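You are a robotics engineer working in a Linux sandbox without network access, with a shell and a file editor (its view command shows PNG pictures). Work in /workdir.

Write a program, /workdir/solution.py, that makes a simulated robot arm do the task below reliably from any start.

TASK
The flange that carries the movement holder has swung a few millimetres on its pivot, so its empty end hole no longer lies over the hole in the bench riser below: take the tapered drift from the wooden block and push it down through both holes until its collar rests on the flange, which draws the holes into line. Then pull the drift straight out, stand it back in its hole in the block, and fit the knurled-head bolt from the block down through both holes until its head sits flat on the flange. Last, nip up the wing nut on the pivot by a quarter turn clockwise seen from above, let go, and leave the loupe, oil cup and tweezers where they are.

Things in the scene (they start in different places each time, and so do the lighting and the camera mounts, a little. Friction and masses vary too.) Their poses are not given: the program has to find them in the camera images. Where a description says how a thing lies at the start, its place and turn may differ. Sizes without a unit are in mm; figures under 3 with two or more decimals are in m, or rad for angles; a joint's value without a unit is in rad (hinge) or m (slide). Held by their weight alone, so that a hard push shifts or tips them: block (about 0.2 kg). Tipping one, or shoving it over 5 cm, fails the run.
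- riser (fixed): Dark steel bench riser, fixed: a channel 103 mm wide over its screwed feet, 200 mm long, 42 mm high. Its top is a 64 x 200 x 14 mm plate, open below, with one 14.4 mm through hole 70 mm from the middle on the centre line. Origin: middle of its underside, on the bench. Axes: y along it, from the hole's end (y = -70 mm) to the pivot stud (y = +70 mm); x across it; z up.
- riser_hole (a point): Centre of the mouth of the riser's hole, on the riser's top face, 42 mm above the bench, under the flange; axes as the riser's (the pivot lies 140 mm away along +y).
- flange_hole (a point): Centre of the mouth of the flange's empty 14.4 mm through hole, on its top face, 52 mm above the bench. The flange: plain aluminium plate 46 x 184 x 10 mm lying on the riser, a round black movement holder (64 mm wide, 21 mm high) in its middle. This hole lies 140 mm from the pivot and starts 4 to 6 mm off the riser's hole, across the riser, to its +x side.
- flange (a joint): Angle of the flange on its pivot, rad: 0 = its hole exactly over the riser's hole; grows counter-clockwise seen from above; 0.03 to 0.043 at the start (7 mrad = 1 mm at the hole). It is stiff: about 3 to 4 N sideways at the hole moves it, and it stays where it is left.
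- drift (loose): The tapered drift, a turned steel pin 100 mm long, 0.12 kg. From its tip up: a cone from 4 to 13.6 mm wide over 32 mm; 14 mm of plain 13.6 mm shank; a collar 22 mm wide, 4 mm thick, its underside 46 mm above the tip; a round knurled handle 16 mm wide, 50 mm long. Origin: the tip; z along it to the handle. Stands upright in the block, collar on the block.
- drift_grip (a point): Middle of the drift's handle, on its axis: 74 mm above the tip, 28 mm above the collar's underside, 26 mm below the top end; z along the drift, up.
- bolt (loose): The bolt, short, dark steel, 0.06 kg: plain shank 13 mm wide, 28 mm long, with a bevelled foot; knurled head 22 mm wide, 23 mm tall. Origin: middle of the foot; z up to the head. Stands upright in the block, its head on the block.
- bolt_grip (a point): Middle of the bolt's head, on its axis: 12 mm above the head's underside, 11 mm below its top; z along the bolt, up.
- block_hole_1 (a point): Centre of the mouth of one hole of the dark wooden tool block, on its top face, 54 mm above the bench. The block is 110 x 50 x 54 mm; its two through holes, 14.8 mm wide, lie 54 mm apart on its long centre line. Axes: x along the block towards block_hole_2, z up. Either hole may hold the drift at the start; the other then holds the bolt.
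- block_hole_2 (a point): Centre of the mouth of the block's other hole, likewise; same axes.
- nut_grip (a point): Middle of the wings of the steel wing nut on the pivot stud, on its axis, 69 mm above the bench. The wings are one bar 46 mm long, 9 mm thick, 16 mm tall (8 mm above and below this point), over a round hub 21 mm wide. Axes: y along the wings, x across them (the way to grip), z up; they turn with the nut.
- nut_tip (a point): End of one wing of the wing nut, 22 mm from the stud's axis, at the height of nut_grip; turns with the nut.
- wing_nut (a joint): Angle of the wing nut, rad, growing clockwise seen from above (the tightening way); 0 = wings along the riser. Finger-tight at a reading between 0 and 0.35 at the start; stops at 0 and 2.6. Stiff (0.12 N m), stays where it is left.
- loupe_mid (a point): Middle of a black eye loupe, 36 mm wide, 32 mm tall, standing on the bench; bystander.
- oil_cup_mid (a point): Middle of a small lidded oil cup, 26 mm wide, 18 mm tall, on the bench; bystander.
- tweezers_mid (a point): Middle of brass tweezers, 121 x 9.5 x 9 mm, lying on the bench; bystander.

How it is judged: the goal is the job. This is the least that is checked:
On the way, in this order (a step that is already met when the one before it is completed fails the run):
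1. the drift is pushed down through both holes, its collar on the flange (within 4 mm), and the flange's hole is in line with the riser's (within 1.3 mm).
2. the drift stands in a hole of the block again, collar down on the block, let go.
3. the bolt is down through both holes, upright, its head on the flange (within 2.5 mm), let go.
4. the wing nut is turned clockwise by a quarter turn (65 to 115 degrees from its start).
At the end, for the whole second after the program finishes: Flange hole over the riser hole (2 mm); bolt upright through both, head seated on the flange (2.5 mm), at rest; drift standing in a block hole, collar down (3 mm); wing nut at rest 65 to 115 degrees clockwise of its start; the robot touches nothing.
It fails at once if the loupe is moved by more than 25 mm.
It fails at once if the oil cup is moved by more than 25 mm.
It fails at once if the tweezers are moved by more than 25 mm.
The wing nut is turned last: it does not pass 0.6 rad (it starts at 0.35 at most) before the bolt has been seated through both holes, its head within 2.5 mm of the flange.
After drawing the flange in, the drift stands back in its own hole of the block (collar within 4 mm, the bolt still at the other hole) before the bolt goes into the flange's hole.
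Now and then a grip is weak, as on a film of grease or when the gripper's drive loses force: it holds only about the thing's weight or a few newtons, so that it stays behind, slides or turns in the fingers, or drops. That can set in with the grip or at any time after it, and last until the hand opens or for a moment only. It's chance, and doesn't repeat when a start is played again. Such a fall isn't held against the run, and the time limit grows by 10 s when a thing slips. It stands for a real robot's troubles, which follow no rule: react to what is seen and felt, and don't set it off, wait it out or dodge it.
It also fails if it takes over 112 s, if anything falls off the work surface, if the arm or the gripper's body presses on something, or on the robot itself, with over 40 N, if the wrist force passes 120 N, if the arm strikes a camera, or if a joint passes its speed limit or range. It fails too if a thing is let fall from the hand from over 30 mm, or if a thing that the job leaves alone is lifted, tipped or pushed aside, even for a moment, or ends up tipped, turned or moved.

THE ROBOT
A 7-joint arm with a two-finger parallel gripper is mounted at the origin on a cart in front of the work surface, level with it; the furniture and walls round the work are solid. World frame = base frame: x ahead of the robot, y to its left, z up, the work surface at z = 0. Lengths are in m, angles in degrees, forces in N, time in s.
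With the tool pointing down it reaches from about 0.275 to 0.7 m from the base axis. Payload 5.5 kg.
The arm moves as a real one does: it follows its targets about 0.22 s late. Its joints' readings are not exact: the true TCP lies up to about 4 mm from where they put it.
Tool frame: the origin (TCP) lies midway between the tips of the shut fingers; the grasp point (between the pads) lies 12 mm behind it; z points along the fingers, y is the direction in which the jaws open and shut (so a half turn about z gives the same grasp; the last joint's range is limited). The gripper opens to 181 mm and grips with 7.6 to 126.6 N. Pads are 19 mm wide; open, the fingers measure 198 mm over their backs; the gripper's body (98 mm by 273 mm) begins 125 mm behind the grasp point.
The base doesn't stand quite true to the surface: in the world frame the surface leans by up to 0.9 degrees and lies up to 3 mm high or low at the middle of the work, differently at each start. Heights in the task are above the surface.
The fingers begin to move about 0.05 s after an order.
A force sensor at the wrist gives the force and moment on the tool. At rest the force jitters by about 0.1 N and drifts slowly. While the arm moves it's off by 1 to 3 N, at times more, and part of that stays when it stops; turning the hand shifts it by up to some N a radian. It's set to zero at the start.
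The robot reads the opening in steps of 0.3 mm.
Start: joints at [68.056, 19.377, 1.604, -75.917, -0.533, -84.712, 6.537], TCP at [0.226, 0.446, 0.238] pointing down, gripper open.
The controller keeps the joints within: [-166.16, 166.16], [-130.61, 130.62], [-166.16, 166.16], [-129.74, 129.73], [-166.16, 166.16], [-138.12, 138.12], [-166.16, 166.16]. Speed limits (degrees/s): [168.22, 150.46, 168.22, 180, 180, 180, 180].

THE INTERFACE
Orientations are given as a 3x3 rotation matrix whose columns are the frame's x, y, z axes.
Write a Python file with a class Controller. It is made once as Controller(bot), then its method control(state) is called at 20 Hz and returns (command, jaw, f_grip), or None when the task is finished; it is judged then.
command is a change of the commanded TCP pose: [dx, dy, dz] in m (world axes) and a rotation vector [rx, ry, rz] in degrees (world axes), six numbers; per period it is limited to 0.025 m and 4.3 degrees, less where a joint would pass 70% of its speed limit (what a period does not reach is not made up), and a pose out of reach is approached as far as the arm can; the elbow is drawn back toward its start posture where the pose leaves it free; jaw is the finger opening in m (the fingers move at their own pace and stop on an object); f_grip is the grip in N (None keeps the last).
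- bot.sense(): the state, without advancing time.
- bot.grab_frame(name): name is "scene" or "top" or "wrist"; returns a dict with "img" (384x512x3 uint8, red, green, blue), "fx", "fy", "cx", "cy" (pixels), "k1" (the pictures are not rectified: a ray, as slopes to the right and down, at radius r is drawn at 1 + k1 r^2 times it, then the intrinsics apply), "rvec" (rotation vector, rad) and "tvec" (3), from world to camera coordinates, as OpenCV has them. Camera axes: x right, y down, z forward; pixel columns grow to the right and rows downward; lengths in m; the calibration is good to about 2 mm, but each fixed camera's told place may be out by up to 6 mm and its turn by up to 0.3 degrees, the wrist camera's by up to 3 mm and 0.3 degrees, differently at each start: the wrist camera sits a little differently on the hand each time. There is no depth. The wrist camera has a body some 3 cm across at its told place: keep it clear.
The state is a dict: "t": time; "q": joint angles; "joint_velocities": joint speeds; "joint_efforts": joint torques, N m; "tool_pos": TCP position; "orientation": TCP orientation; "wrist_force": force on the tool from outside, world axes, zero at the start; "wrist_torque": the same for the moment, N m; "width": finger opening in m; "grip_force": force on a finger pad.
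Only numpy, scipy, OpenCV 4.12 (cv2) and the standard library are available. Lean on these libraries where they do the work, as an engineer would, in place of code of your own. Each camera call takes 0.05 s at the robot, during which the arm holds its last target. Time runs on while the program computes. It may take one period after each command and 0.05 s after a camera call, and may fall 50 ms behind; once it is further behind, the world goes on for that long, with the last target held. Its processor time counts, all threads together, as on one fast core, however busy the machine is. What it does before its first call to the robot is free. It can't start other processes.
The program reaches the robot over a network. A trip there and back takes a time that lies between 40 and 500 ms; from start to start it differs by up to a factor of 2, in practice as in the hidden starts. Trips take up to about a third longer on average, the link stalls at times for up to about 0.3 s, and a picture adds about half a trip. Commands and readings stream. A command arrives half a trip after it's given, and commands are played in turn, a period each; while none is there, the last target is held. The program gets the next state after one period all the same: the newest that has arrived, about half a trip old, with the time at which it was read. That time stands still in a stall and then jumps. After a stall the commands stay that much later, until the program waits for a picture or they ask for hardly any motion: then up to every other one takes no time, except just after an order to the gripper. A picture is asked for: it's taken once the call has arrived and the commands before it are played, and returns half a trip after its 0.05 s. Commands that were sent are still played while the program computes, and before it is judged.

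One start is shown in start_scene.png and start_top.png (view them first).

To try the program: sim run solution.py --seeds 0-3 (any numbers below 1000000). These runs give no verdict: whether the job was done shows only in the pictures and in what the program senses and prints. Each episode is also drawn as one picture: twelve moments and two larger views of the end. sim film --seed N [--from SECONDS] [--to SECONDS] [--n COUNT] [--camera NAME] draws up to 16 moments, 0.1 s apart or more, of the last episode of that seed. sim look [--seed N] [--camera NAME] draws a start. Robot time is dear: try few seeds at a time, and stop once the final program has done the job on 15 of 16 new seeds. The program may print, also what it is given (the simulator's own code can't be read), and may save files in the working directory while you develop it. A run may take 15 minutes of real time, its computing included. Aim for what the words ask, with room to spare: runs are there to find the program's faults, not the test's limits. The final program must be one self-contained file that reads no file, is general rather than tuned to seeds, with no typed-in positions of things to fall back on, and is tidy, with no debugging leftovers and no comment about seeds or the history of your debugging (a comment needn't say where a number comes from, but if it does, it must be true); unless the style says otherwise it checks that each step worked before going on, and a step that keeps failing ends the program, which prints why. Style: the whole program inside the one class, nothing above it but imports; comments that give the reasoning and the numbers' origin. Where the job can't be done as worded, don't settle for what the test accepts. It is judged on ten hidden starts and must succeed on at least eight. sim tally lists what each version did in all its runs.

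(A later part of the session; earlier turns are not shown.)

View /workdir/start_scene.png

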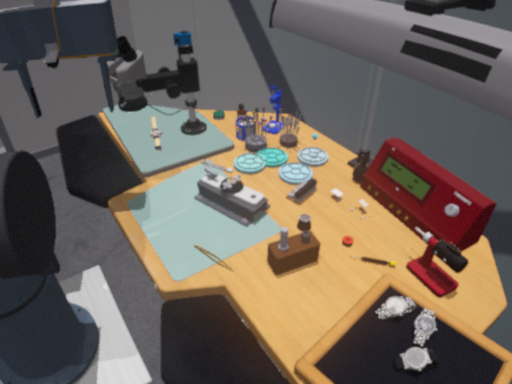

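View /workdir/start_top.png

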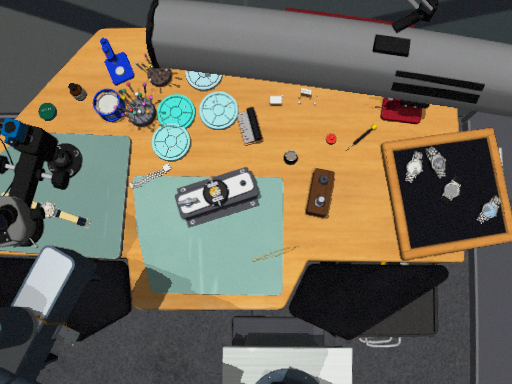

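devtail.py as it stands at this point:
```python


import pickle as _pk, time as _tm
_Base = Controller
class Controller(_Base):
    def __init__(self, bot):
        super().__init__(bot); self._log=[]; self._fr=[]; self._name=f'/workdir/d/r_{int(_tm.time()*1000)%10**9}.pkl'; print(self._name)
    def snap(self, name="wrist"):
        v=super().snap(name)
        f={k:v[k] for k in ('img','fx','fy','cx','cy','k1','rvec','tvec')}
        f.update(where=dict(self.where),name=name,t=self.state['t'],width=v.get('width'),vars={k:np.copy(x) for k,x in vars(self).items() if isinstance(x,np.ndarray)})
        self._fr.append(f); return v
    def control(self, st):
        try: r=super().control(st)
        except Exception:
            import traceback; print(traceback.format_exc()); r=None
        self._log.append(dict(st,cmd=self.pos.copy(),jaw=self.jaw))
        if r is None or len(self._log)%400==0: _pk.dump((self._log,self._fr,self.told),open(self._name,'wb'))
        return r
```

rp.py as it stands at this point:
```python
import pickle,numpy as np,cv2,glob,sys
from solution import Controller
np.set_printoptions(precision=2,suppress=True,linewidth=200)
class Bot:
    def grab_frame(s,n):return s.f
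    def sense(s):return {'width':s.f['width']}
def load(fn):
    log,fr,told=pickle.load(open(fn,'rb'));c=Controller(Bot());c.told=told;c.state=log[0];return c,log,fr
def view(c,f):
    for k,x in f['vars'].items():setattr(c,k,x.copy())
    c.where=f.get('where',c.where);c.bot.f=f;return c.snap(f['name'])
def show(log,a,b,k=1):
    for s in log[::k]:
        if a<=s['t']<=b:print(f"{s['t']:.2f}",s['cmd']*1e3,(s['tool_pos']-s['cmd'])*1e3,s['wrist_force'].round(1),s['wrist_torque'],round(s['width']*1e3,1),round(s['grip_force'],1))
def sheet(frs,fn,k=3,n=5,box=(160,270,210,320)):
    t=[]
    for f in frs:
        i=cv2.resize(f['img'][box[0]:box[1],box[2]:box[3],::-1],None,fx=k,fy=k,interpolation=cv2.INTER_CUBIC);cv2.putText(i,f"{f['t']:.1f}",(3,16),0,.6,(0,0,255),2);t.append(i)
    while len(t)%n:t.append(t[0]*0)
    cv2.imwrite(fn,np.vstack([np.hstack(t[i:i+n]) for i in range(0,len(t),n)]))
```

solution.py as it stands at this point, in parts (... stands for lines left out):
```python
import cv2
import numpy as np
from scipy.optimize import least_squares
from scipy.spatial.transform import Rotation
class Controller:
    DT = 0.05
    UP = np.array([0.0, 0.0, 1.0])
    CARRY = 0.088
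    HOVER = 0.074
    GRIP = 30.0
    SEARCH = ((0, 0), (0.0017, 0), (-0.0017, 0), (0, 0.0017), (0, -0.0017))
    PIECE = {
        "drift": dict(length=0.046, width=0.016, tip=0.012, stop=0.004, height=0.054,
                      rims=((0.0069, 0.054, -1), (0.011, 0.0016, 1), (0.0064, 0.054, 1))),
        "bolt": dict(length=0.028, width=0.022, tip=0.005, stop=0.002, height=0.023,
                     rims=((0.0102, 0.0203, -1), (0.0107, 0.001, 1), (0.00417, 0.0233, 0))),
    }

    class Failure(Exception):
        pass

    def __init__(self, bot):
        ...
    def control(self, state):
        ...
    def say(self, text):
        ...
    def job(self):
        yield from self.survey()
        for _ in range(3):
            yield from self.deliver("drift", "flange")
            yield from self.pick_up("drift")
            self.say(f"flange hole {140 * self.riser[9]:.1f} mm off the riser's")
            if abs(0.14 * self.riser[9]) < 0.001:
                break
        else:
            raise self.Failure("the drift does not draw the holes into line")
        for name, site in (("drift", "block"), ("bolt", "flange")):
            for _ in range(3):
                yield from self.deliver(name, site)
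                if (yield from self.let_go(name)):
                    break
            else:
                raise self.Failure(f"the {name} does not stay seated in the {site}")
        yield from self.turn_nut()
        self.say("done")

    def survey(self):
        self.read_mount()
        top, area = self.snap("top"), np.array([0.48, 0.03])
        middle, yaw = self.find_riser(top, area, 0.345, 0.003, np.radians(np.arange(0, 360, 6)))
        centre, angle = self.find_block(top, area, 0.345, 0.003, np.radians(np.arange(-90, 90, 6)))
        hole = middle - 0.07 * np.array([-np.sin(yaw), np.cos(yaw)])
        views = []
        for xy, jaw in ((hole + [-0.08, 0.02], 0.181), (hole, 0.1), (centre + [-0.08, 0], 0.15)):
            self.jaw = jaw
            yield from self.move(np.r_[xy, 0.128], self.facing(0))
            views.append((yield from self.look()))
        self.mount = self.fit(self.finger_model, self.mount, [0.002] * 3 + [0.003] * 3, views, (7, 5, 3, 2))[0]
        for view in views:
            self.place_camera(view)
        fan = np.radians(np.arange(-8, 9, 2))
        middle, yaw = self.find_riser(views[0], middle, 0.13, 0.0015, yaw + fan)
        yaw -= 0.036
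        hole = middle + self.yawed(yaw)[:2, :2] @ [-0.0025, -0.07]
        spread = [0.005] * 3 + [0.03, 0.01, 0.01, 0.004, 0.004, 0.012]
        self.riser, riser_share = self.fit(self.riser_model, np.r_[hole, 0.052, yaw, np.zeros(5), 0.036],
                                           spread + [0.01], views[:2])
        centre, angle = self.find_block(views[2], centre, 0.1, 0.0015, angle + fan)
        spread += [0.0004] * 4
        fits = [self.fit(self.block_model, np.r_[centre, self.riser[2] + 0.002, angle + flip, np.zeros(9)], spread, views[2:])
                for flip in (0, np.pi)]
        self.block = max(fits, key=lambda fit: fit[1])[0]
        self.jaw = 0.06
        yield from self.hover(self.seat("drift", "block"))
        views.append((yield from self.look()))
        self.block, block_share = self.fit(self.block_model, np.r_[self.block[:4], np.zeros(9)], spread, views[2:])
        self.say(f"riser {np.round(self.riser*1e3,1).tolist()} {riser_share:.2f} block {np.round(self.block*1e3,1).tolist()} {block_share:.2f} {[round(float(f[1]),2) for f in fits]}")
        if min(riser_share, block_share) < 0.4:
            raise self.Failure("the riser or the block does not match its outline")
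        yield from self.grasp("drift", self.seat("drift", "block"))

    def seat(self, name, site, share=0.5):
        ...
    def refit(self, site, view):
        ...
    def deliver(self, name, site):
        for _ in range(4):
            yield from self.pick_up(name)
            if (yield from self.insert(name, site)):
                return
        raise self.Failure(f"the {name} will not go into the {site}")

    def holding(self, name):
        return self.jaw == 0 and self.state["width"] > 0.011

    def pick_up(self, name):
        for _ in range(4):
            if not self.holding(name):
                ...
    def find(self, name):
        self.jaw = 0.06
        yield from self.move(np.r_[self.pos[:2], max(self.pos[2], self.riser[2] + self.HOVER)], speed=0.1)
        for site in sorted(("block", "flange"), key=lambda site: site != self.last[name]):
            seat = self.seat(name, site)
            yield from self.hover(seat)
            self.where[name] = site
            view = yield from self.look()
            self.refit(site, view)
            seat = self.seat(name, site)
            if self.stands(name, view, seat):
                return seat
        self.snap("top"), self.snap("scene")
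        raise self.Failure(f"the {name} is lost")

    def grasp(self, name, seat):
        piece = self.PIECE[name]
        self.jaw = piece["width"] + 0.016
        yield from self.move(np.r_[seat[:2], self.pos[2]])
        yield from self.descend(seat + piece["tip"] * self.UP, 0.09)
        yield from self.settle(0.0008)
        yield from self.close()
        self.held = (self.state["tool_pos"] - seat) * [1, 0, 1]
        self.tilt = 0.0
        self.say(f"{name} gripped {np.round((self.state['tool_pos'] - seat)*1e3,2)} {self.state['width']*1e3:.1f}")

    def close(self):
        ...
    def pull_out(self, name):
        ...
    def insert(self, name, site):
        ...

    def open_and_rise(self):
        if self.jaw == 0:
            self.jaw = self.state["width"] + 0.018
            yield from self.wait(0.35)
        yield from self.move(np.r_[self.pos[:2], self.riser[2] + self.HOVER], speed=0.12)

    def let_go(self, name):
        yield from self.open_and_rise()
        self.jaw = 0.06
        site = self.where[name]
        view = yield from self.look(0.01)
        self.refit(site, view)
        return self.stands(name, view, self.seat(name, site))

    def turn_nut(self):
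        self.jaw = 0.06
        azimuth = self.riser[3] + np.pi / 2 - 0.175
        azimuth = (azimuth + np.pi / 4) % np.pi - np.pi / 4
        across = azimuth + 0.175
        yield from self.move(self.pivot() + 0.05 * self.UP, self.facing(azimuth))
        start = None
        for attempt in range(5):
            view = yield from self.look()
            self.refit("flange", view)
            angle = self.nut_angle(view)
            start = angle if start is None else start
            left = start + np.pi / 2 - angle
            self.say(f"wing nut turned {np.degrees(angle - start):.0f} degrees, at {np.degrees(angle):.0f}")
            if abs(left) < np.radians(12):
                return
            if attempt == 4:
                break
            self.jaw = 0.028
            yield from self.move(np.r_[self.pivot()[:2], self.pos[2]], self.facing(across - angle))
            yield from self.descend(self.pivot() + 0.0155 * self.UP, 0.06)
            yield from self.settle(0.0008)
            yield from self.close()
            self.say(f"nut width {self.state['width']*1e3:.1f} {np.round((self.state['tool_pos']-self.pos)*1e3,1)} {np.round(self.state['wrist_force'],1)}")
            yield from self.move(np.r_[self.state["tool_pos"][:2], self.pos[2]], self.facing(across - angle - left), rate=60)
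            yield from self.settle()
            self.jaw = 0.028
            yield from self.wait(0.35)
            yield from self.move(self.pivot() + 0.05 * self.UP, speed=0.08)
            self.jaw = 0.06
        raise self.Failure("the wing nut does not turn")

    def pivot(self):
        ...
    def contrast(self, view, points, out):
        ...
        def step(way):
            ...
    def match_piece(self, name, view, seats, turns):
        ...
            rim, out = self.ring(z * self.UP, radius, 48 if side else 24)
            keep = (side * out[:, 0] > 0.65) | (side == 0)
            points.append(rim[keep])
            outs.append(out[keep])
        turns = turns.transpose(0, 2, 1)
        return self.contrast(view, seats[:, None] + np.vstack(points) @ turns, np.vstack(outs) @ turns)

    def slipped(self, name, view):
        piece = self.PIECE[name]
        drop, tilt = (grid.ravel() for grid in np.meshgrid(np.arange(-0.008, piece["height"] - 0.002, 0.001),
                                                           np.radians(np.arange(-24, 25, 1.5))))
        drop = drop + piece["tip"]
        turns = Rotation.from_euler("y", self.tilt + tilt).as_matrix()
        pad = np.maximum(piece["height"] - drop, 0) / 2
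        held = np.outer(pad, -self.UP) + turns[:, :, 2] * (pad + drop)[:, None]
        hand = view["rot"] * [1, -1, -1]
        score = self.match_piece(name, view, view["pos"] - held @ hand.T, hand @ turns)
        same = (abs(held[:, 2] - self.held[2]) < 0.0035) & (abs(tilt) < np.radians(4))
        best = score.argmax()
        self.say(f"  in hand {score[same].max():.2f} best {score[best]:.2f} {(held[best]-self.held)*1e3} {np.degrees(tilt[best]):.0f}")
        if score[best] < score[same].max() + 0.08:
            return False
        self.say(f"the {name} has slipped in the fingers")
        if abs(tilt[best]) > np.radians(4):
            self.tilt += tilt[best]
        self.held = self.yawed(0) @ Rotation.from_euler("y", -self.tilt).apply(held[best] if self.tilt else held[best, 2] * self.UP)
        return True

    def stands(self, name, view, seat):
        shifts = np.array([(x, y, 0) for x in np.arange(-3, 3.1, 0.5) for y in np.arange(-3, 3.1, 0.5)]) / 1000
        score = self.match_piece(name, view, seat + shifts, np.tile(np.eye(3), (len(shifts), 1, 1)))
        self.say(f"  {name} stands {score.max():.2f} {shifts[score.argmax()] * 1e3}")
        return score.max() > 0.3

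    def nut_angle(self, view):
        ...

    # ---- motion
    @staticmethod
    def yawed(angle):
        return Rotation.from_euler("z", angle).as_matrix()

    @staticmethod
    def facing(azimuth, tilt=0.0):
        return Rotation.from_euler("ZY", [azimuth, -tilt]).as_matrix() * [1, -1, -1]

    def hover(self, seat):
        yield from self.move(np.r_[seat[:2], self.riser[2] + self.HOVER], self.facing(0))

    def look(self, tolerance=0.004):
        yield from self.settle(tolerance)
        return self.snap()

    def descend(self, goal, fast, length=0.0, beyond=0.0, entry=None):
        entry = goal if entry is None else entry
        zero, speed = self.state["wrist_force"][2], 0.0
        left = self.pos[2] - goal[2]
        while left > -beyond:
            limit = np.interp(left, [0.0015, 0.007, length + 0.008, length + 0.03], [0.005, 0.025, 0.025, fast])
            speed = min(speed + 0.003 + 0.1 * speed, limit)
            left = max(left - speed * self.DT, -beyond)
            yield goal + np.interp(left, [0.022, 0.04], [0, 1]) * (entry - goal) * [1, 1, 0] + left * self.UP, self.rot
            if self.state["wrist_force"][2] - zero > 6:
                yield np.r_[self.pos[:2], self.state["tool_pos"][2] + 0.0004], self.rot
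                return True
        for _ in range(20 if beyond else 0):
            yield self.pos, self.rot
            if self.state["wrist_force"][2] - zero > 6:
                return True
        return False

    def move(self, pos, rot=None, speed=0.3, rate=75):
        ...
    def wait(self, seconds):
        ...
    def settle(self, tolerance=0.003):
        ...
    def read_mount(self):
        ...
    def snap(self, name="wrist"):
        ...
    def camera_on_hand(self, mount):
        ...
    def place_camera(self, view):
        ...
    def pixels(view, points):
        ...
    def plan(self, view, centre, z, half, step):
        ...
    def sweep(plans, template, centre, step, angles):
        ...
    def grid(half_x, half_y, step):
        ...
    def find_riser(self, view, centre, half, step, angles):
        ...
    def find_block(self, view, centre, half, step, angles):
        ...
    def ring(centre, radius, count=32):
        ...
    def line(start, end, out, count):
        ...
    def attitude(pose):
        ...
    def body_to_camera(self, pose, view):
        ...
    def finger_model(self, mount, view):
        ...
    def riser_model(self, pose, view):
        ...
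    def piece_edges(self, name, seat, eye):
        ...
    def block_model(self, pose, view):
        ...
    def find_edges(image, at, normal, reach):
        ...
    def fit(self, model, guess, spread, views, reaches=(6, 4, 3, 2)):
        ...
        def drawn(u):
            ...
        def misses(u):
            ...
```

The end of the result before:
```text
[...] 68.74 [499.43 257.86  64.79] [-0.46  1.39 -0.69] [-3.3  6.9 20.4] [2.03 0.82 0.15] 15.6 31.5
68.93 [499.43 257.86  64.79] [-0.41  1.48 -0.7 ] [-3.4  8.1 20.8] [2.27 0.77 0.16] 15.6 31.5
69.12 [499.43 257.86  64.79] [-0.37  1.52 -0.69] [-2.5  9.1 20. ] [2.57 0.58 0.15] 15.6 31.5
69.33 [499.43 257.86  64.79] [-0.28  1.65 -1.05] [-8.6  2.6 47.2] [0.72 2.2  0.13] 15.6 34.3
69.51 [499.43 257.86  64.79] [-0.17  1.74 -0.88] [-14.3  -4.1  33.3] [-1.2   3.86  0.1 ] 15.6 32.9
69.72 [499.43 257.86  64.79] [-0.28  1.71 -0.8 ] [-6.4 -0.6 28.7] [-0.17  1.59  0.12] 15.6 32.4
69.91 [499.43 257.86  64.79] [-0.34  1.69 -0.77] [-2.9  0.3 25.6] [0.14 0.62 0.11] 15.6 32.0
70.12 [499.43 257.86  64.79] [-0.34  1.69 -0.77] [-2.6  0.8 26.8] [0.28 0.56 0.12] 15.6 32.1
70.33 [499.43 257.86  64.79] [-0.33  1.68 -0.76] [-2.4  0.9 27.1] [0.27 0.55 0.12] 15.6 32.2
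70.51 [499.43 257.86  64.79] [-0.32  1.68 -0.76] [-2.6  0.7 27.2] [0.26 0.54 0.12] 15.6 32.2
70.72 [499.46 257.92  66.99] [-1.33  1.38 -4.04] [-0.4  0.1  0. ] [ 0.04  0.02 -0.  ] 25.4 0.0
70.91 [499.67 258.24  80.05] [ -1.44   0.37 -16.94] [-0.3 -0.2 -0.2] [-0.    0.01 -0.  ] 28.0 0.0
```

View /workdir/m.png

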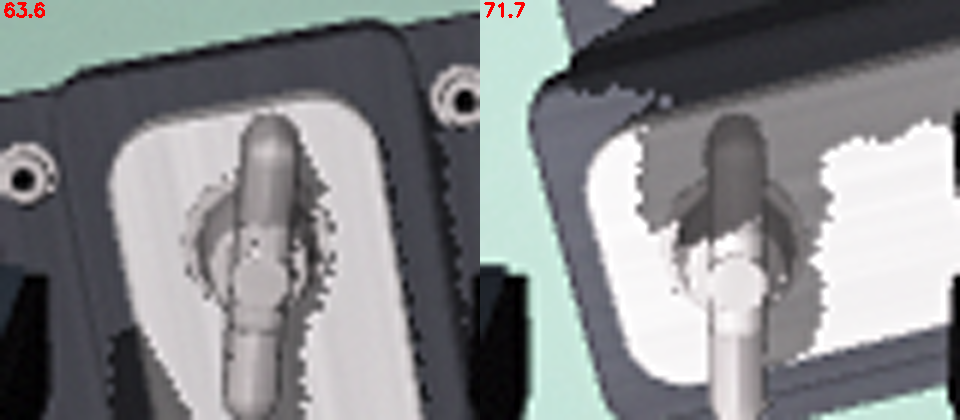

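```bash
cd /workdir; python3 - <<'E'
s=open('devtail.py').read()
s=s.replace("self._fr.append(f); return v","self._put(('f',f)); return v")
s=s.replace("self._log.append(dict(st,cmd=self.pos.copy(),jaw=self.jaw))","self._put(('s',dict(st,cmd=self.pos.copy(),jaw=self.jaw)))")
s=s.replace("        if r is None or len(self._log)%400==0: _pk.dump((self._log,self._fr,self.told),open(self._name,'wb'))\n","")
s=s.replace("d/r_","d/s_").replace("print(self._name)","print(self._name); self._h=open(self._name,'wb')")
s=s.replace("f.update(where","f.update(told=self.told,where")
s+="    def _put(self,x):\n        _pk.dump(x,self._h); self._h.flush()\n"
open('devtail.py','w').write(s)
s=open('rp.py').read()
s=s.replace("    log,fr,told=pickle.load(open(fn,'rb'));","""    h=open(fn,'rb');log,fr=[],[]
    if '/r_' in fn:log,fr,told=pickle.load(h)
    else:
        try:
            while 1:
                k,x=pickle.load(h);(log if k=='s' else fr).append(x)
        except Exception:pass
        told=fr[0]['told'] if fr else None
    """)
open('rp.py','w').write(s)
E
(cat solution.py devtail.py; cat <<'E'
    def job(self):
        self.jaw=0.03
        for xy in ((0.42,0.15),(0.54,0.0)):
            yield from self.move(np.r_[xy,0.165 if xy[0]<.5 else .145],self.facing(0))
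            for step,v in ((0,.006),(.003,.003),(.005,.002)):
                yield from self.descend(np.r_[xy,0.115],0.09)
                z0=self.pos[2];rows=[];speed=v
                for i in range(62):
                    if i>=36:speed=min(speed+0.002+0.1*speed,.035)
                    yield self.pos+(step*(i==0)+speed*self.DT)*self.UP,self.rot
                    if i%3==0:rows.append('%d:%.1f/%.1f/%.1f'%(i,*((self.state['tool_pos']-np.r_[xy,z0])*1e3)))
                print(xy,step,v,' '.join(rows))
                yield from self.wait(.4)
E
) > probe.py; sim run probe.py --seeds 3
```

```text
seed 3: ran (35.69 s)
  peaks (forces smoothed over 0.04 s; joint_speed as a share of its limit): {'wrist_N': 1.35, 'joint_speed': 0.19}
  printed:
    /workdir/d/s_220120071.pkl
    (0.42, 0.15) 0 0.006 0:0.2/0.2/3.1 3:0.0/0.1/1.5 6:-0.1/0.0/0.3 9:-0.5/-0.2/-0.8 12:0.3/0.2/0.3 15:1.3/0.7/1.8 18:1.3/0.7/3.3 21:0.7/0.5/4.1 24:0.3/0.3/5.1 27:0.1/0.2/5.8 30:-0.1/0.1/6.5 33:-0.3/-0.0/7.4 36:-0.6/-0.2/8.2 39:-0.9/-0.3/9.0 42:-1.1/-0.4/9.6 45:-1.5/-0.6/10.3 48:-1.9/-0.8/12.0 51:-0.4/-0.1/17.4 54:-0.0/0.1/22.5 57:0.1/0.2/26.9 60:0.2/0.2/33.0
    (0.42, 0.15) 0.003 0.003 0:0.3/0.1/3.2 3:0.3/0.2/2.2 6:0.2/0.2/1.2 9:0.2/0.4/1.1 12:-1.1/-0.1/1.1 15:-2.7/-0.7/1.1 18:-2.5/-0.5/2.2 21:-0.8/0.6/4.6 24:-0.6/0.9/5.3 27:-0.4/0.9/5.9 30:-0.1/0.5/6.4 33:0.1/0.4/7.1 36:0.1/0.3/7.5 39:0.2/0.3/8.0 42:0.2/0.3/8.5 45:0.1/0.2/8.8 48:0.1/0.2/10.4 51:0.1/0.2/13.1 54:0.2/0.2/17.6 57:0.2/0.3/22.7 60:0.2/0.3/27.6
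    (0.42, 0.15) 0.005 0.002 0:0.3/0.1/3.0 3:0.3/0.3/1.9 6:0.2/0.3/1.3 9:-0.9/-0.3/1.2 12:-3.4/-1.4/1.3 15:-1.4/-0.4/3.9 18:-1.1/-0.2/4.5 21:-0.2/0.3/6.5 24:-0.1/0.4/6.7 27:-0.1/0.4/7.0 30:-0.0/0.5/7.5 33:-0.0/0.5/7.9 36:-0.1/0.5/8.2 39:-0.1/0.5/8.5 42:-0.1/0.5/8.8 45:-0.1/0.5/9.2 48:0.0/0.1/10.9 51:0.1/-0.0/13.8 54:0.2/-0.1/18.3 57:0.2/-0.2/23.5 60:0.1/0.4/27.4
    (0.54, 0.0) 0 0.006 0:0.2/0.3/3.3 3:0.2/0.2/1.9 6:0.2/0.2/1.1 9:0.1/0.2/0.7 12:0.4/0.2/0.6 15:0.6/0.3/0.5 18:-0.5/0.2/0.6 21:-0.9/0.1/1.9 24:-1.4/0.1/3.7 27:-2.0/0.0/4.6 30:-1.1/0.1/6.1 33:-0.3/0.2/7.5 36:-0.1/0.2/8.5 39:0.0/0.2/9.4 42:0.1/0.2/10.2 45:0.1/0.2/11.5 48:0.1/0.2/13.3 51:0.1/0.2/17.5 54:0.2/0.2/22.7 57:0.2/0.2/27.6 60:0.2/0.2/32.4
    (0.54, 0.0) 0.003 0.003 0:0.3/-0.0/3.3 3:0.3/0.1/2.0 6:0.3/0.2/1.3 9:0.2/0.2/1.2 12:-1.0/0.1/1.2 15:-2.6/-0.1/1.2 18:-2.0/-0.1/2.1 21:-0.8/0.1/4.2 24:-0.4/0.1/5.3 27:-0.2/0.1/6.2 30:-0.0/1.1/6.6 33:0.0/0.9/7.0 36:0.0/0.7/7.4 39:0.1/0.8/7.9 42:0.1/0.9/8.3 45:0.1/0.5/9.1 48:0.0/0.4/10.5 51:0.1/0.3/13.6 54:0.2/0.3/17.6 57:0.2/0.3/23.6 60:0.2/0.2/28.2
    (0.54, 0.0) 0.005 0.002 0:0.3/0.1/3.1 3:0.3/0.2/1.9 6:0.2/0.2/1.2 9:-0.5/0.1/1.2 12:-3.3/-0.2/1.3 15:-1.7/-0.0/3.2 18:-0.6/0.0/5.3 21:-0.3/0.1/6.3 24:-0.1/0.1/6.9 27:-0.0/0.1/7.3 30:0.0/0.1/7.6 33:0.0/0.1/8.0 36:0.0/0.1/8.2 39:0.0/0.1/8.5 42:0.0/0.1/8.9 45:0.1/0.8/9.4 48:0.0/0.9/10.8 51:0.0/0.6/12.9 54:0.1/0.7/18.2 57:0.1/1.0/23.5 60:0.1/1.2/28.1
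seed 3 drawn, picture: /workdir/pics/film_8_3.png
1 run
```

```bash
cd /workdir; python3 - <<'E'
s=open('solution.py').read()
a=s.index('    def holding(');b=s.index('    def let_go(')
s=s[:a]+'''    def holding(self):
        return self.jaw == 0 and self.state["width"] > 0.011

    def pick_up(self, name):
        for _ in range(5):
            if self.holding():
                return
            if self.beside != name:
                yield from self.find(name)
            site = self.where[name]
            yield from self.grasp(name, self.seat(name, site))
            yield from self.pull_out(name)
            view = yield from self.look(0.015)
            if not self.holding():
                self.say(f"the {name} stayed behind")
                continue
            self.where[name] = "hand"
            if self.slipped(name, view) or self.state["grip_force"] < self.grip / 2:
                self.say(f"weak grip: the {name} goes back into the {site}")
                yield from self.insert(name, site)
            else:
                self.refit(site, view)
        if not self.holding():
            raise self.Failure(f"the {name} keeps slipping out of the fingers")

    def find(self, name):
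        self.jaw = 0.06
        yield from self.rise()
        for site in sorted(("block", "flange"), key=lambda site: site != self.last[name]):
            yield from self.hover(self.seat(name, site))
            if (yield from self.seated(name, site)):
                return
        yield from self.move(np.array([0.33, 0.3, 0.2]))
        yield from self.settle()
        self.snap("top"), self.snap("scene")
        raise self.Failure(f"the {name} is lost")

    def seated(self, name, site):
        view = yield from self.look(0.008)
        self.where[name] = site
        self.refit(site, view)
        if self.stands(name, view, self.seat(name, site)):
            self.beside = name
            return True
        self.where[name], self.beside = "unknown", None
        return False

    def grasp(self, name, seat):
        piece = self.PIECE[name]
        self.jaw, self.grip = piece["width"] + 0.016, self.GRIP
        self.beside, self.last[name] = None, self.where[name]
        yield from self.move(np.r_[seat[:2], self.pos[2]])
        yield from self.descend(seat + (piece["tip"] - 0.0073) * self.UP, 0.09)
        yield self.pos + 0.005 * self.UP, self.rot
        for period in range(45):
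            if period == 19:
                self.jaw = 0.0
            if period > 19 and self.state["grip_force"] > 2:
                break
            yield self.pos + 0.002 * self.DT * self.UP, self.rot
        self.held = (self.state["tool_pos"] - seat) * [1, 0, 1]
        self.tilt = 0.0
        self.say(f"{name} gripped {np.round((self.state['tool_pos'] - seat)*1e3,2)} {self.state['width']*1e3:.1f}")

    def pull_out(self, name):
        start, top, speed = self.pos[2], self.riser[2] + self.CARRY, 0.003
        clear = self.PIECE[name]["length"]
        while self.pos[2] < top:
            speed = min(speed + 0.002 + 0.1 * speed, np.interp(self.pos[2] - start, [clear - 0.015, clear + 0.015], [0.04, 0.08]),
                        0.01 + 6 * (top - self.pos[2]))
            yield self.pos + speed * self.DT * self.UP, self.rot

    def insert(self, name, site):
        piece = self.PIECE[name]
        self.last[name] = site
        yield from self.move(np.r_[(self.seat(name, site) + self.held)[:2], self.pos[2]])
        for shift in self.SEARCH:
            view = yield from self.look()
            if not self.holding():
                self.say(f"the {name} fell")
                return False
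            slipped = self.slipped(name, view)
            self.refit(site, view)
            seat = self.seat(name, site)
            entry = goal = seat + self.held + np.r_[shift, 0]
            bend = (0.022, 0.04)
            if (name, site) == ("drift", "flange"):
                entry = entry + self.seat(name, site, 0.6) - seat
                goal = goal + self.seat(name, site, -0.0003 / max(abs(0.14 * self.riser[9]), 0.002)) - seat
            if self.tilt:
                self.grip = 8.0
                entry = entry + [np.sin(self.tilt) * piece["length"], 0, 0]
                goal = goal - [self.held[0], 0, 0]
                bend = (piece["length"] - 0.022, piece["length"] - 0.005)
            yield from self.move(np.r_[entry[:2], self.pos[2]])
            give = max(self.held[2] - piece["stop"], 0.003)
            touch = yield from self.descend(goal, 0.06, piece["length"], give + 0.002, entry, bend)
            short = self.state["tool_pos"][2] - goal[2]
            self.say(f"{name} in {site}: touch {touch} {np.round((self.state['tool_pos']-goal)*1e3,2)} {np.round(self.state['wrist_force'],1)}")
            if not self.holding():
                self.say(f"the {name} fell")
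                return False
            if not touch or abs(short) > 0.003:
                slipped |= self.slipped(name, (yield from self.look()))
                short = self.state["tool_pos"][2] - self.held[2] - seat[2]
            elif not slipped and name == "drift":
                (self.riser if site == "flange" else self.block)[2] += np.clip(short, -0.0015, 0.0015)
            if short < 0.0045:
                self.where[name], self.beside = site, name
                self.jaw, self.grip = piece["width"] + 0.016, self.GRIP
                if site == "flange":
                    self.riser[9] = 0.0
                yield from self.wait(0.3)
                return True
            self.say(f"the {name} stopped {1000 * short:.0f} mm short")
            yield from self.pull_out(name)
        return False

    def rise(self):
        yield from self.move(np.r_[self.pos[:2], max(self.pos[2], self.riser[2] + self.HOVER)], speed=0.12)

'''+s[b:]
a=s.index('    def let_go(');b=s.index('    def turn_nut(')
s=s[:a]+s[b:]
s=s.replace('''                if (yield from self.let_go(name)):
                    break
''','''                yield from self.rise()
                self.jaw = 0.06
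                if (yield from self.seated(name, site)):
                    break
''')
s=s.replace('''        yield from self.grasp("drift", self.seat("drift", "block"))
''','''        self.beside = "drift"
''')
s=s.replace('''            yield from self.close()
''','''            self.jaw = 0.0
            yield from self.wait(0.6)
''')
s=s.replace('''np.r_[self.state["tool_pos"][:2], self.pos[2]], self.facing(across - angle - left)''','''self.state["tool_pos"] + 0.002 * self.UP, self.facing(across - angle - left)''')
s=s.replace("self.pivot() + 0.0155 * self.UP","self.pivot() + 0.013 * self.UP")
s=s.replace('''    def facing(azimuth, tilt=0.0):
        return Rotation.from_euler("ZY", [azimuth, -tilt]).as_matrix() * [1, -1, -1]''','''    def facing(azimuth):
        return Rotation.from_euler("z", azimuth).as_matrix() * [1, -1, -1]''')
s=s.replace("beyond=0.0, entry=None):","beyond=0.0, entry=None, bend=(0.022, 0.04)):").replace("np.interp(left, [0.022, 0.04], [0, 1])","np.interp(left, bend, [0, 1])")
s=s.replace("np.interp(left, [0.0015, 0.007, length + 0.008, length + 0.03], [0.005, 0.025, 0.025, fast])","np.interp(left, [-0.004, -0.002, 0, 0.0015, 0.007, length + 0.008, length + 0.03],\n                              [0.005, 0.002, 0.003, 0.006, 0.025, 0.025, fast])")
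s=s.replace("tip=0.005, stop=0.002","tip=0.0075, stop=0.003")
a=s.index('    def slipped(');b=s.index('    def stands(')
s=s[:a]+'''    def slipped(self, name, view):
        piece = self.PIECE[name]
        drop, tilt = (grid.ravel() for grid in np.meshgrid(np.arange(0.001, piece["height"] - 0.001, 0.001),
                                                           np.radians(np.arange(-24, 25, 1.5))))
        turns = Rotation.from_euler("y", tilt).as_matrix()
        pad = (piece["height"] - drop) / 2
        held = np.outer(pad, -self.UP) + turns[:, :, 2] * (pad + drop)[:, None]
        hand = view["rot"] * [1, -1, -1]
        score = self.match_piece(name, view, view["pos"] - held @ hand.T, hand @ turns)
        same = (abs(held[:, 2] - self.held[2]) < 0.003) & (abs(tilt - self.tilt) < np.radians(4))
        best = (score - 0.4 * abs(tilt - self.tilt)).argmax()
        self.say(f"  in hand {score[same].max():.2f} best {score[best]:.2f} {np.round((held[best]-self.held)*1e3,1)} {np.degrees(tilt[best]):.0f}")
        if score[best] < score[same].max() + 0.06:
            return False
        self.say(f"the {name} has slipped in the fingers")
        if abs(tilt[best]) > np.radians(4):
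            self.tilt, self.held = tilt[best], held[best]
        else:
            self.tilt, self.held[2] = 0.0, held[best, 2]
        return True

'''+s[b:]
open('solution.py','w').write(s)
E
cat solution.py devtail.py > dev.py; sim run dev.py --seeds 3-6
```

```text
seed 3: ran (51.08 s, 1.32 s of it while the program computed)
  peaks (forces smoothed over 0.04 s; joint_speed as a share of its limit): {'wrist_N': 20.13, 'joint_speed': 0.17}
  printed:
    /workdir/d/s_220248645.pkl
      9.4 s  riser [518.0, 64.6, 47.1, 71.0, 3.3, -6.7, -0.3, 2.2, -6.1, 31.3] 0.96 block [544.5, -124.6, 46.9, 2828.8, -19.9, 6.5, -2.7, 1.1, -15.0, 0.1, -0.0, 0.1, -0.3] 0.91 [0.66, 0.95]
     13.7 s  drift gripped [ 0.12  0.25 12.02] 15.3
     15.8 s    in hand 0.53 best 0.53 [-0.1  0.  -1. ] 0
     15.8 s    refit block [1.23 0.15 0.   1.25] 0.83
     17.8 s    in hand 0.33 best 0.33 [-0.1  0.  -1. ] 0
     17.8 s    refit riser [ 0.21 -0.34] swing 4.57 0.89
     23.2 s  drift in flange: touch True [ 0.35  0.23 -1.53] [ 1.4 -0.1  8.1]
     25.9 s  drift gripped [ 0.04  0.33 11.84] 15.6
     28.0 s    in hand 0.33 best 0.33 [-0.   0.   0.2] 0
     28.0 s    refit riser [-0.17 -0.09] swing 1.26 0.72
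     28.0 s  flange hole 1.3 mm off the riser's
     28.8 s    in hand 0.33 best 0.33 [-0.   0.   0.2] 0
     28.8 s    refit riser [-0.04 -0.01] swing 2.63 0.71
     33.7 s  drift in flange: touch True [ 0.44  0.24 -0.18] [0.8 1.2 7.8]
     36.4 s  drift gripped [ 0.06  0.39 11.95] 15.3
     38.6 s    in hand 0.34 best 0.34 [-0.1  0.   0.1] 0
     38.6 s    refit riser [-0.02 -0.1 ] swing 1.20 0.71
     38.6 s  flange hole 1.2 mm off the riser's
     39.4 s    in hand 0.34 best 0.34 [-0.1  0.   0.1] 0
     39.4 s    refit riser [-0.02 -0.06] swing 1.44 0.70
     44.2 s  drift in flange: touch True [ 0.26  0.28 -0.28] [-1.1  2.1  7.3]
     46.9 s  drift gripped [ 0.05  0.34 11.91] 15.3
     49.1 s    in hand 0.32 best 0.32 [-0.1  0.   0.1] 0
     49.1 s    refit riser [-0.1  -0.05] swing 2.45 0.72
     49.1 s  flange hole 2.5 mm off the riser's
    Stopped: the drift does not draw the holes into line
seed 4: ran (88.08 s, 2.32 s of it while the program computed)
  peaks (forces smoothed over 0.04 s; joint_speed as a share of its limit): {'wrist_N': 51.23, 'joint_speed': 0.3}
  printed:
    /workdir/d/s_220249946.pkl
      9.9 s  riser [442.1, 101.4, 53.6, 5955.0, -11.1, 9.4, 1.0, -2.9, -4.3, 39.2] 0.98 block [519.1, -137.4, 53.4, 34.3, -1.2, 10.8, 0.2, -5.4, -12.7, 0.2, 0.0, 0.0, -0.0] 0.99 [0.99, 0.67]
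     14.0 s  drift gripped [ 0.06  0.25 11.87] 15.3
     16.2 s    in hand 0.62 best 0.62 [0.8 0.  1.1] 2
     16.2 s    refit block [ 0.23 -0.05  0.   -1.02] 0.90
     18.5 s    in hand 0.47 best 0.47 [0.8 0.  2.1] 2
     18.5 s    refit riser [ 0.08 -0.26] swing 5.62 0.95
     23.9 s  drift in flange: touch True [ 0.31  0.22 -1.34] [ 1.9 -1.2  8.2]
     26.6 s  drift gripped [ 0.06  0.25 11.85] 15.6
     28.8 s    in hand 0.45 best 0.45 [-0.1  0.   1.2] 0
     28.8 s    refit riser [-0.14  0.08] swing 1.08 0.88
     28.8 s  flange hole 1.1 mm off the riser's
     29.5 s    in hand 0.44 best 0.44 [-0.1  0.   1.2] 0
     29.5 s    refit riser [-0.12 -0.03] swing 1.17 0.85
     34.4 s  drift in flange: touch True [ 0.36  0.22 -0.2 ] [-0.1 -1.4  7.5]
     37.1 s  drift gripped [1.00e-02 4.70e-01 1.19e+01] 15.3
     39.4 s    in hand 0.44 best 0.44 [-0.   0.   2.1] 0
     39.4 s    refit riser [-0.03 -0.07] swing 1.05 0.84
     39.4 s  flange hole 1.1 mm off the riser's
     40.2 s    in hand 0.44 best 0.44 [-0.   0.   2.1] 0
     40.2 s    refit riser [0.03 0.  ] swing 0.95 0.85
     45.1 s  drift in flange: touch True [ 0.26  0.24 -0.24] [-2.3  0.9  8.7]
     47.8 s  drift gripped [-0.08  0.55 11.9 ] 15.3
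     50.0 s    in hand 0.46 best 0.46 [1.  0.  2.1] 2
     50.0 s    refit riser [ 0.05 -0.05] swing 0.95 0.88
     50.0 s  flange hole 1.0 mm off the riser's
     52.3 s    in hand 0.65 best 0.65 [1.  0.  2.1] 2
     52.3 s    refit block [0.02 0.03 0.   1.25] 0.83
     57.3 s  drift in block: touch True [ 0.26  0.17 -0.64] [-3.7  2.8 17.7]
     58.7 s    refit block [ 0.02 -0.04  0.01  0.56] 1.00
     58.7 s    drift stands 0.67 [0. 0. 0.]
     60.2 s    refit block [-0.13  0.01  0.02 -0.43] 1.00
     60.2 s    bolt stands 0.50 [0. 0. 0.]
     63.8 s  bolt gripped [-0.75  0.23  2.58] 37.8
     65.9 s    in hand 0.58 best 0.58 [0.8 0.  3.4] 0
     65.9 s    refit block [-0.3   0.23  0.   -2.93] 0.94
     68.1 s    in hand 0.56 best 0.58 [ 0.4 -0.   3.4] -2
     68.1 s    refit riser [-0.05 -0.13] swing 1.05 0.84
     72.8 s  bolt in flange: touch True [ 0.13  0.24 -0.15] [-3.3  2.6 18.3]
     74.6 s    refit riser [-0.   -0.08] swing 0.66 0.66
     74.6 s    bolt stands 0.64 [0.  0.5 0. ]
     77.1 s    refit riser [ 1.89 -1.21] swing 0.63 1.00
     77.1 s    nut 0.43 rival 0.12
     77.1 s  wing nut turned 0 degrees, at 8
     80.6 s  nut width 16.9 [-0.9 -1.6 -0.9] [ 0.1 -7.8 -4.2]
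     86.1 s    refit riser [-0.58  0.52] swing 0.39 0.62
     86.1 s    nut 0.43 rival 0.05
     86.1 s  wing nut turned 90 degrees, at 98
     86.1 s  done
seed 5: ran (54.58 s, 1.43 s of it while the program computed)
  peaks (forces smoothed over 0.04 s; joint_speed as a share of its limit): {'wrist_N': 31.46, 'joint_speed': 0.21}
  printed:
    /workdir/d/s_220250650.pkl
     10.0 s  riser [450.2, 138.7, 50.3, 6118.7, 5.3, 8.0, -1.3, -2.1, -4.3, 30.8] 0.98 block [490.6, -185.1, 45.5, 397.5, 15.0, 1.1, -2.1, -0.8, -13.9, 0.0, -0.0, -0.1, -0.0] 0.99 [0.99, 0.65]
     14.3 s  drift gripped [ 0.09  0.26 11.93] 15.3
     16.6 s    in hand 0.56 best 0.56 [0.8 0.  1.1] 2
     16.6 s    refit block [-0.23 -0.15 -0.   -0.96] 0.88
     19.2 s    in hand 0.60 best 0.60 [0.8 0.  0.1] 2
     19.2 s    refit riser [ 0.19 -0.23] swing 4.47 0.92
     24.8 s  drift in flange: touch True [ 0.2   0.19 -2.02] [-1.  -1.5 11.1]
     27.4 s  drift gripped [ 0.05  0.13 11.92] 15.3
     29.6 s    in hand 0.58 best 0.58 [0.8 0.  0.1] 2
     29.6 s    refit riser [-0.29  0.12] swing 1.53 0.88
     29.6 s  flange hole 1.5 mm off the riser's
     30.5 s    in hand 0.59 best 0.59 [0.8 0.  0.1] 2
     30.5 s    refit riser [ 0.07 -0.04] swing 1.50 0.88
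     37.1 s  drift in flange: touch True [ 0.35  0.2  -6.31] [-0.6 -1.5  9.7]
     37.2 s    in hand 0.37 best 0.52 [-0.   0.  -5.9] 0
     37.2 s  the drift has slipped in the fingers
     40.0 s  drift gripped [ 0.03  0.34 12.  ] 15.3
     42.2 s    in hand 0.53 best 0.51 [-0.  0.  1.] 0
     42.2 s    refit riser [-0.13 -0.06] swing 1.54 0.90
     42.2 s  flange hole 1.5 mm off the riser's
     43.0 s    in hand 0.54 best 0.54 [1.7 0.  1. ] 3
     43.0 s    refit riser [ 0.07 -0.02] swing 1.53 0.90
     47.7 s  drift in flange: touch True [ 0.28  0.2  -0.22] [ 0.2 -0.5  6.5]
     50.5 s  drift gripped [ 0.02  0.32 11.94] 15.3
     52.6 s    in hand 0.52 best 0.52 [-0.   0.   2.1] 0
     52.6 s    refit riser [-0.05 -0.1 ] swing 1.38 0.87
     52.6 s  flange hole 1.4 mm off the riser's
    Stopped: the drift does not draw the holes into line
seed 6: ran (75.7 s, 1.28 s of it while the program computed)
  peaks (forces smoothed over 0.04 s; joint_speed as a share of its limit): {'wrist_N': 37.37, 'joint_speed': 0.2}
  printed:
    /workdir/d/s_220251024.pkl
      9.5 s  riser [482.2, 45.4, 52.3, 6188.7, 0.3, 16.1, 0.2, -0.9, -4.2, 44.0] 0.99 block [556.7, -101.6, 52.2, -301.0, 15.4, 21.0, -3.3, -1.7, -11.1, 0.3, 0.2, 0.4, -0.3] 1.00 [0.99, 0.71]
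     13.7 s  drift gripped [ 0.1   0.2  11.89] 15.3
     15.8 s    in hand 0.64 best 0.64 [0.8 0.  3.1] 2
     15.8 s    refit block [-2.79  0.69  0.    0.84] 0.75
     18.0 s    in hand 0.51 best 0.51 [-0.1  0.   2.1] 0
     18.0 s    refit riser [ 0.12 -0.3 ] swing 6.21 0.94
     23.3 s  drift in flange: touch True [-0.41  0.17 -1.57] [-6.7 -1.   9.7]
     26.0 s  drift gripped [ 0.02  0.25 11.94] 15.3
     28.2 s    in hand 0.38 best 0.55 [1.8 0.  4. ] 3
     28.2 s  the drift has slipped in the fingers
     28.2 s  weak grip: the drift goes back into the flange
     28.9 s    in hand 0.55 best 0.55 [1.8 0.  0. ] 3
     28.9 s    refit riser [-0.18  0.11] swing 1.70 0.84
     34.9 s  drift in flange: touch True [ 0.14  0.17 -4.44] [-0.5 -1.3 12.6]
     35.2 s    in hand 0.58 best 0.58 [-0.  0.  1.] 0
     38.3 s  drift gripped [-0.03  0.25 11.86] 15.3
     40.5 s    in hand 0.43 best 0.49 [1.8 0.  3.1] 3
     40.5 s  the drift has slipped in the fingers
     40.5 s  weak grip: the drift goes back into the flange
     41.2 s    in hand 0.50 best 0.50 [1.8 0.  0. ] 3
     41.2 s    refit riser [ 0.05 -0.12] swing 1.31 0.85
     47.0 s  drift in flange: touch True [ 0.17  0.16 -3.43] [-4.2  0.6 14.9]
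     47.3 s    in hand 0.62 best 0.62 [0.9 0.  1. ] 2
     50.4 s  drift gripped [-0.04  0.19 11.87] 15.3
     52.6 s    in hand 0.48 best 0.48 [1.8 0.  3.1] 3
     52.6 s    refit riser [-0.1   0.06] swing 1.41 0.85
     52.6 s  flange hole 1.4 mm off the riser's
     53.5 s    in hand 0.48 best 0.48 [1.8 0.  1.1] 3
     53.5 s    refit riser [-0.02 -0.07] swing 1.48 0.85
     58.3 s  drift in flange: touch True [ 0.32  0.16 -0.3 ] [-0.8 -0.6  9.4]
     61.0 s  drift gripped [ 0.05  0.28 11.95] 15.3
     63.2 s    in hand 0.47 best 0.47 [1.7 0.  2. ] 3
     63.2 s    refit riser [-0.04 -0.05] swing 1.53 0.83
     63.2 s  flange hole 1.5 mm off the riser's
     64.0 s    in hand 0.50 best 0.50 [0.8 0.  0. ] 2
     64.0 s    refit riser [ 0.06 -0.08] swing 1.45 0.86
     68.9 s  drift in flange: touch True [ 0.23  0.2  -0.25] [-1.4  0.4  7.5]
     71.6 s  drift gripped [ 0.05  0.45 11.92] 15.3
     73.8 s    in hand 0.48 best 0.48 [1.7 0.  0. ] 3
     73.8 s    refit riser [-0.06 -0.01] swing 1.58 0.87
     73.8 s  flange hole 1.6 mm off the riser's
    Stopped: the drift does not draw the holes into line
seed 3 drawn, picture: /workdir/pics/film_12_3.png
seed 4 drawn, picture: /workdir/pics/film_12_4.png
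seed 5 drawn, picture: /workdir/pics/film_12_5.png
seed 6 drawn, picture: /workdir/pics/film_12_6.png
4 run
```

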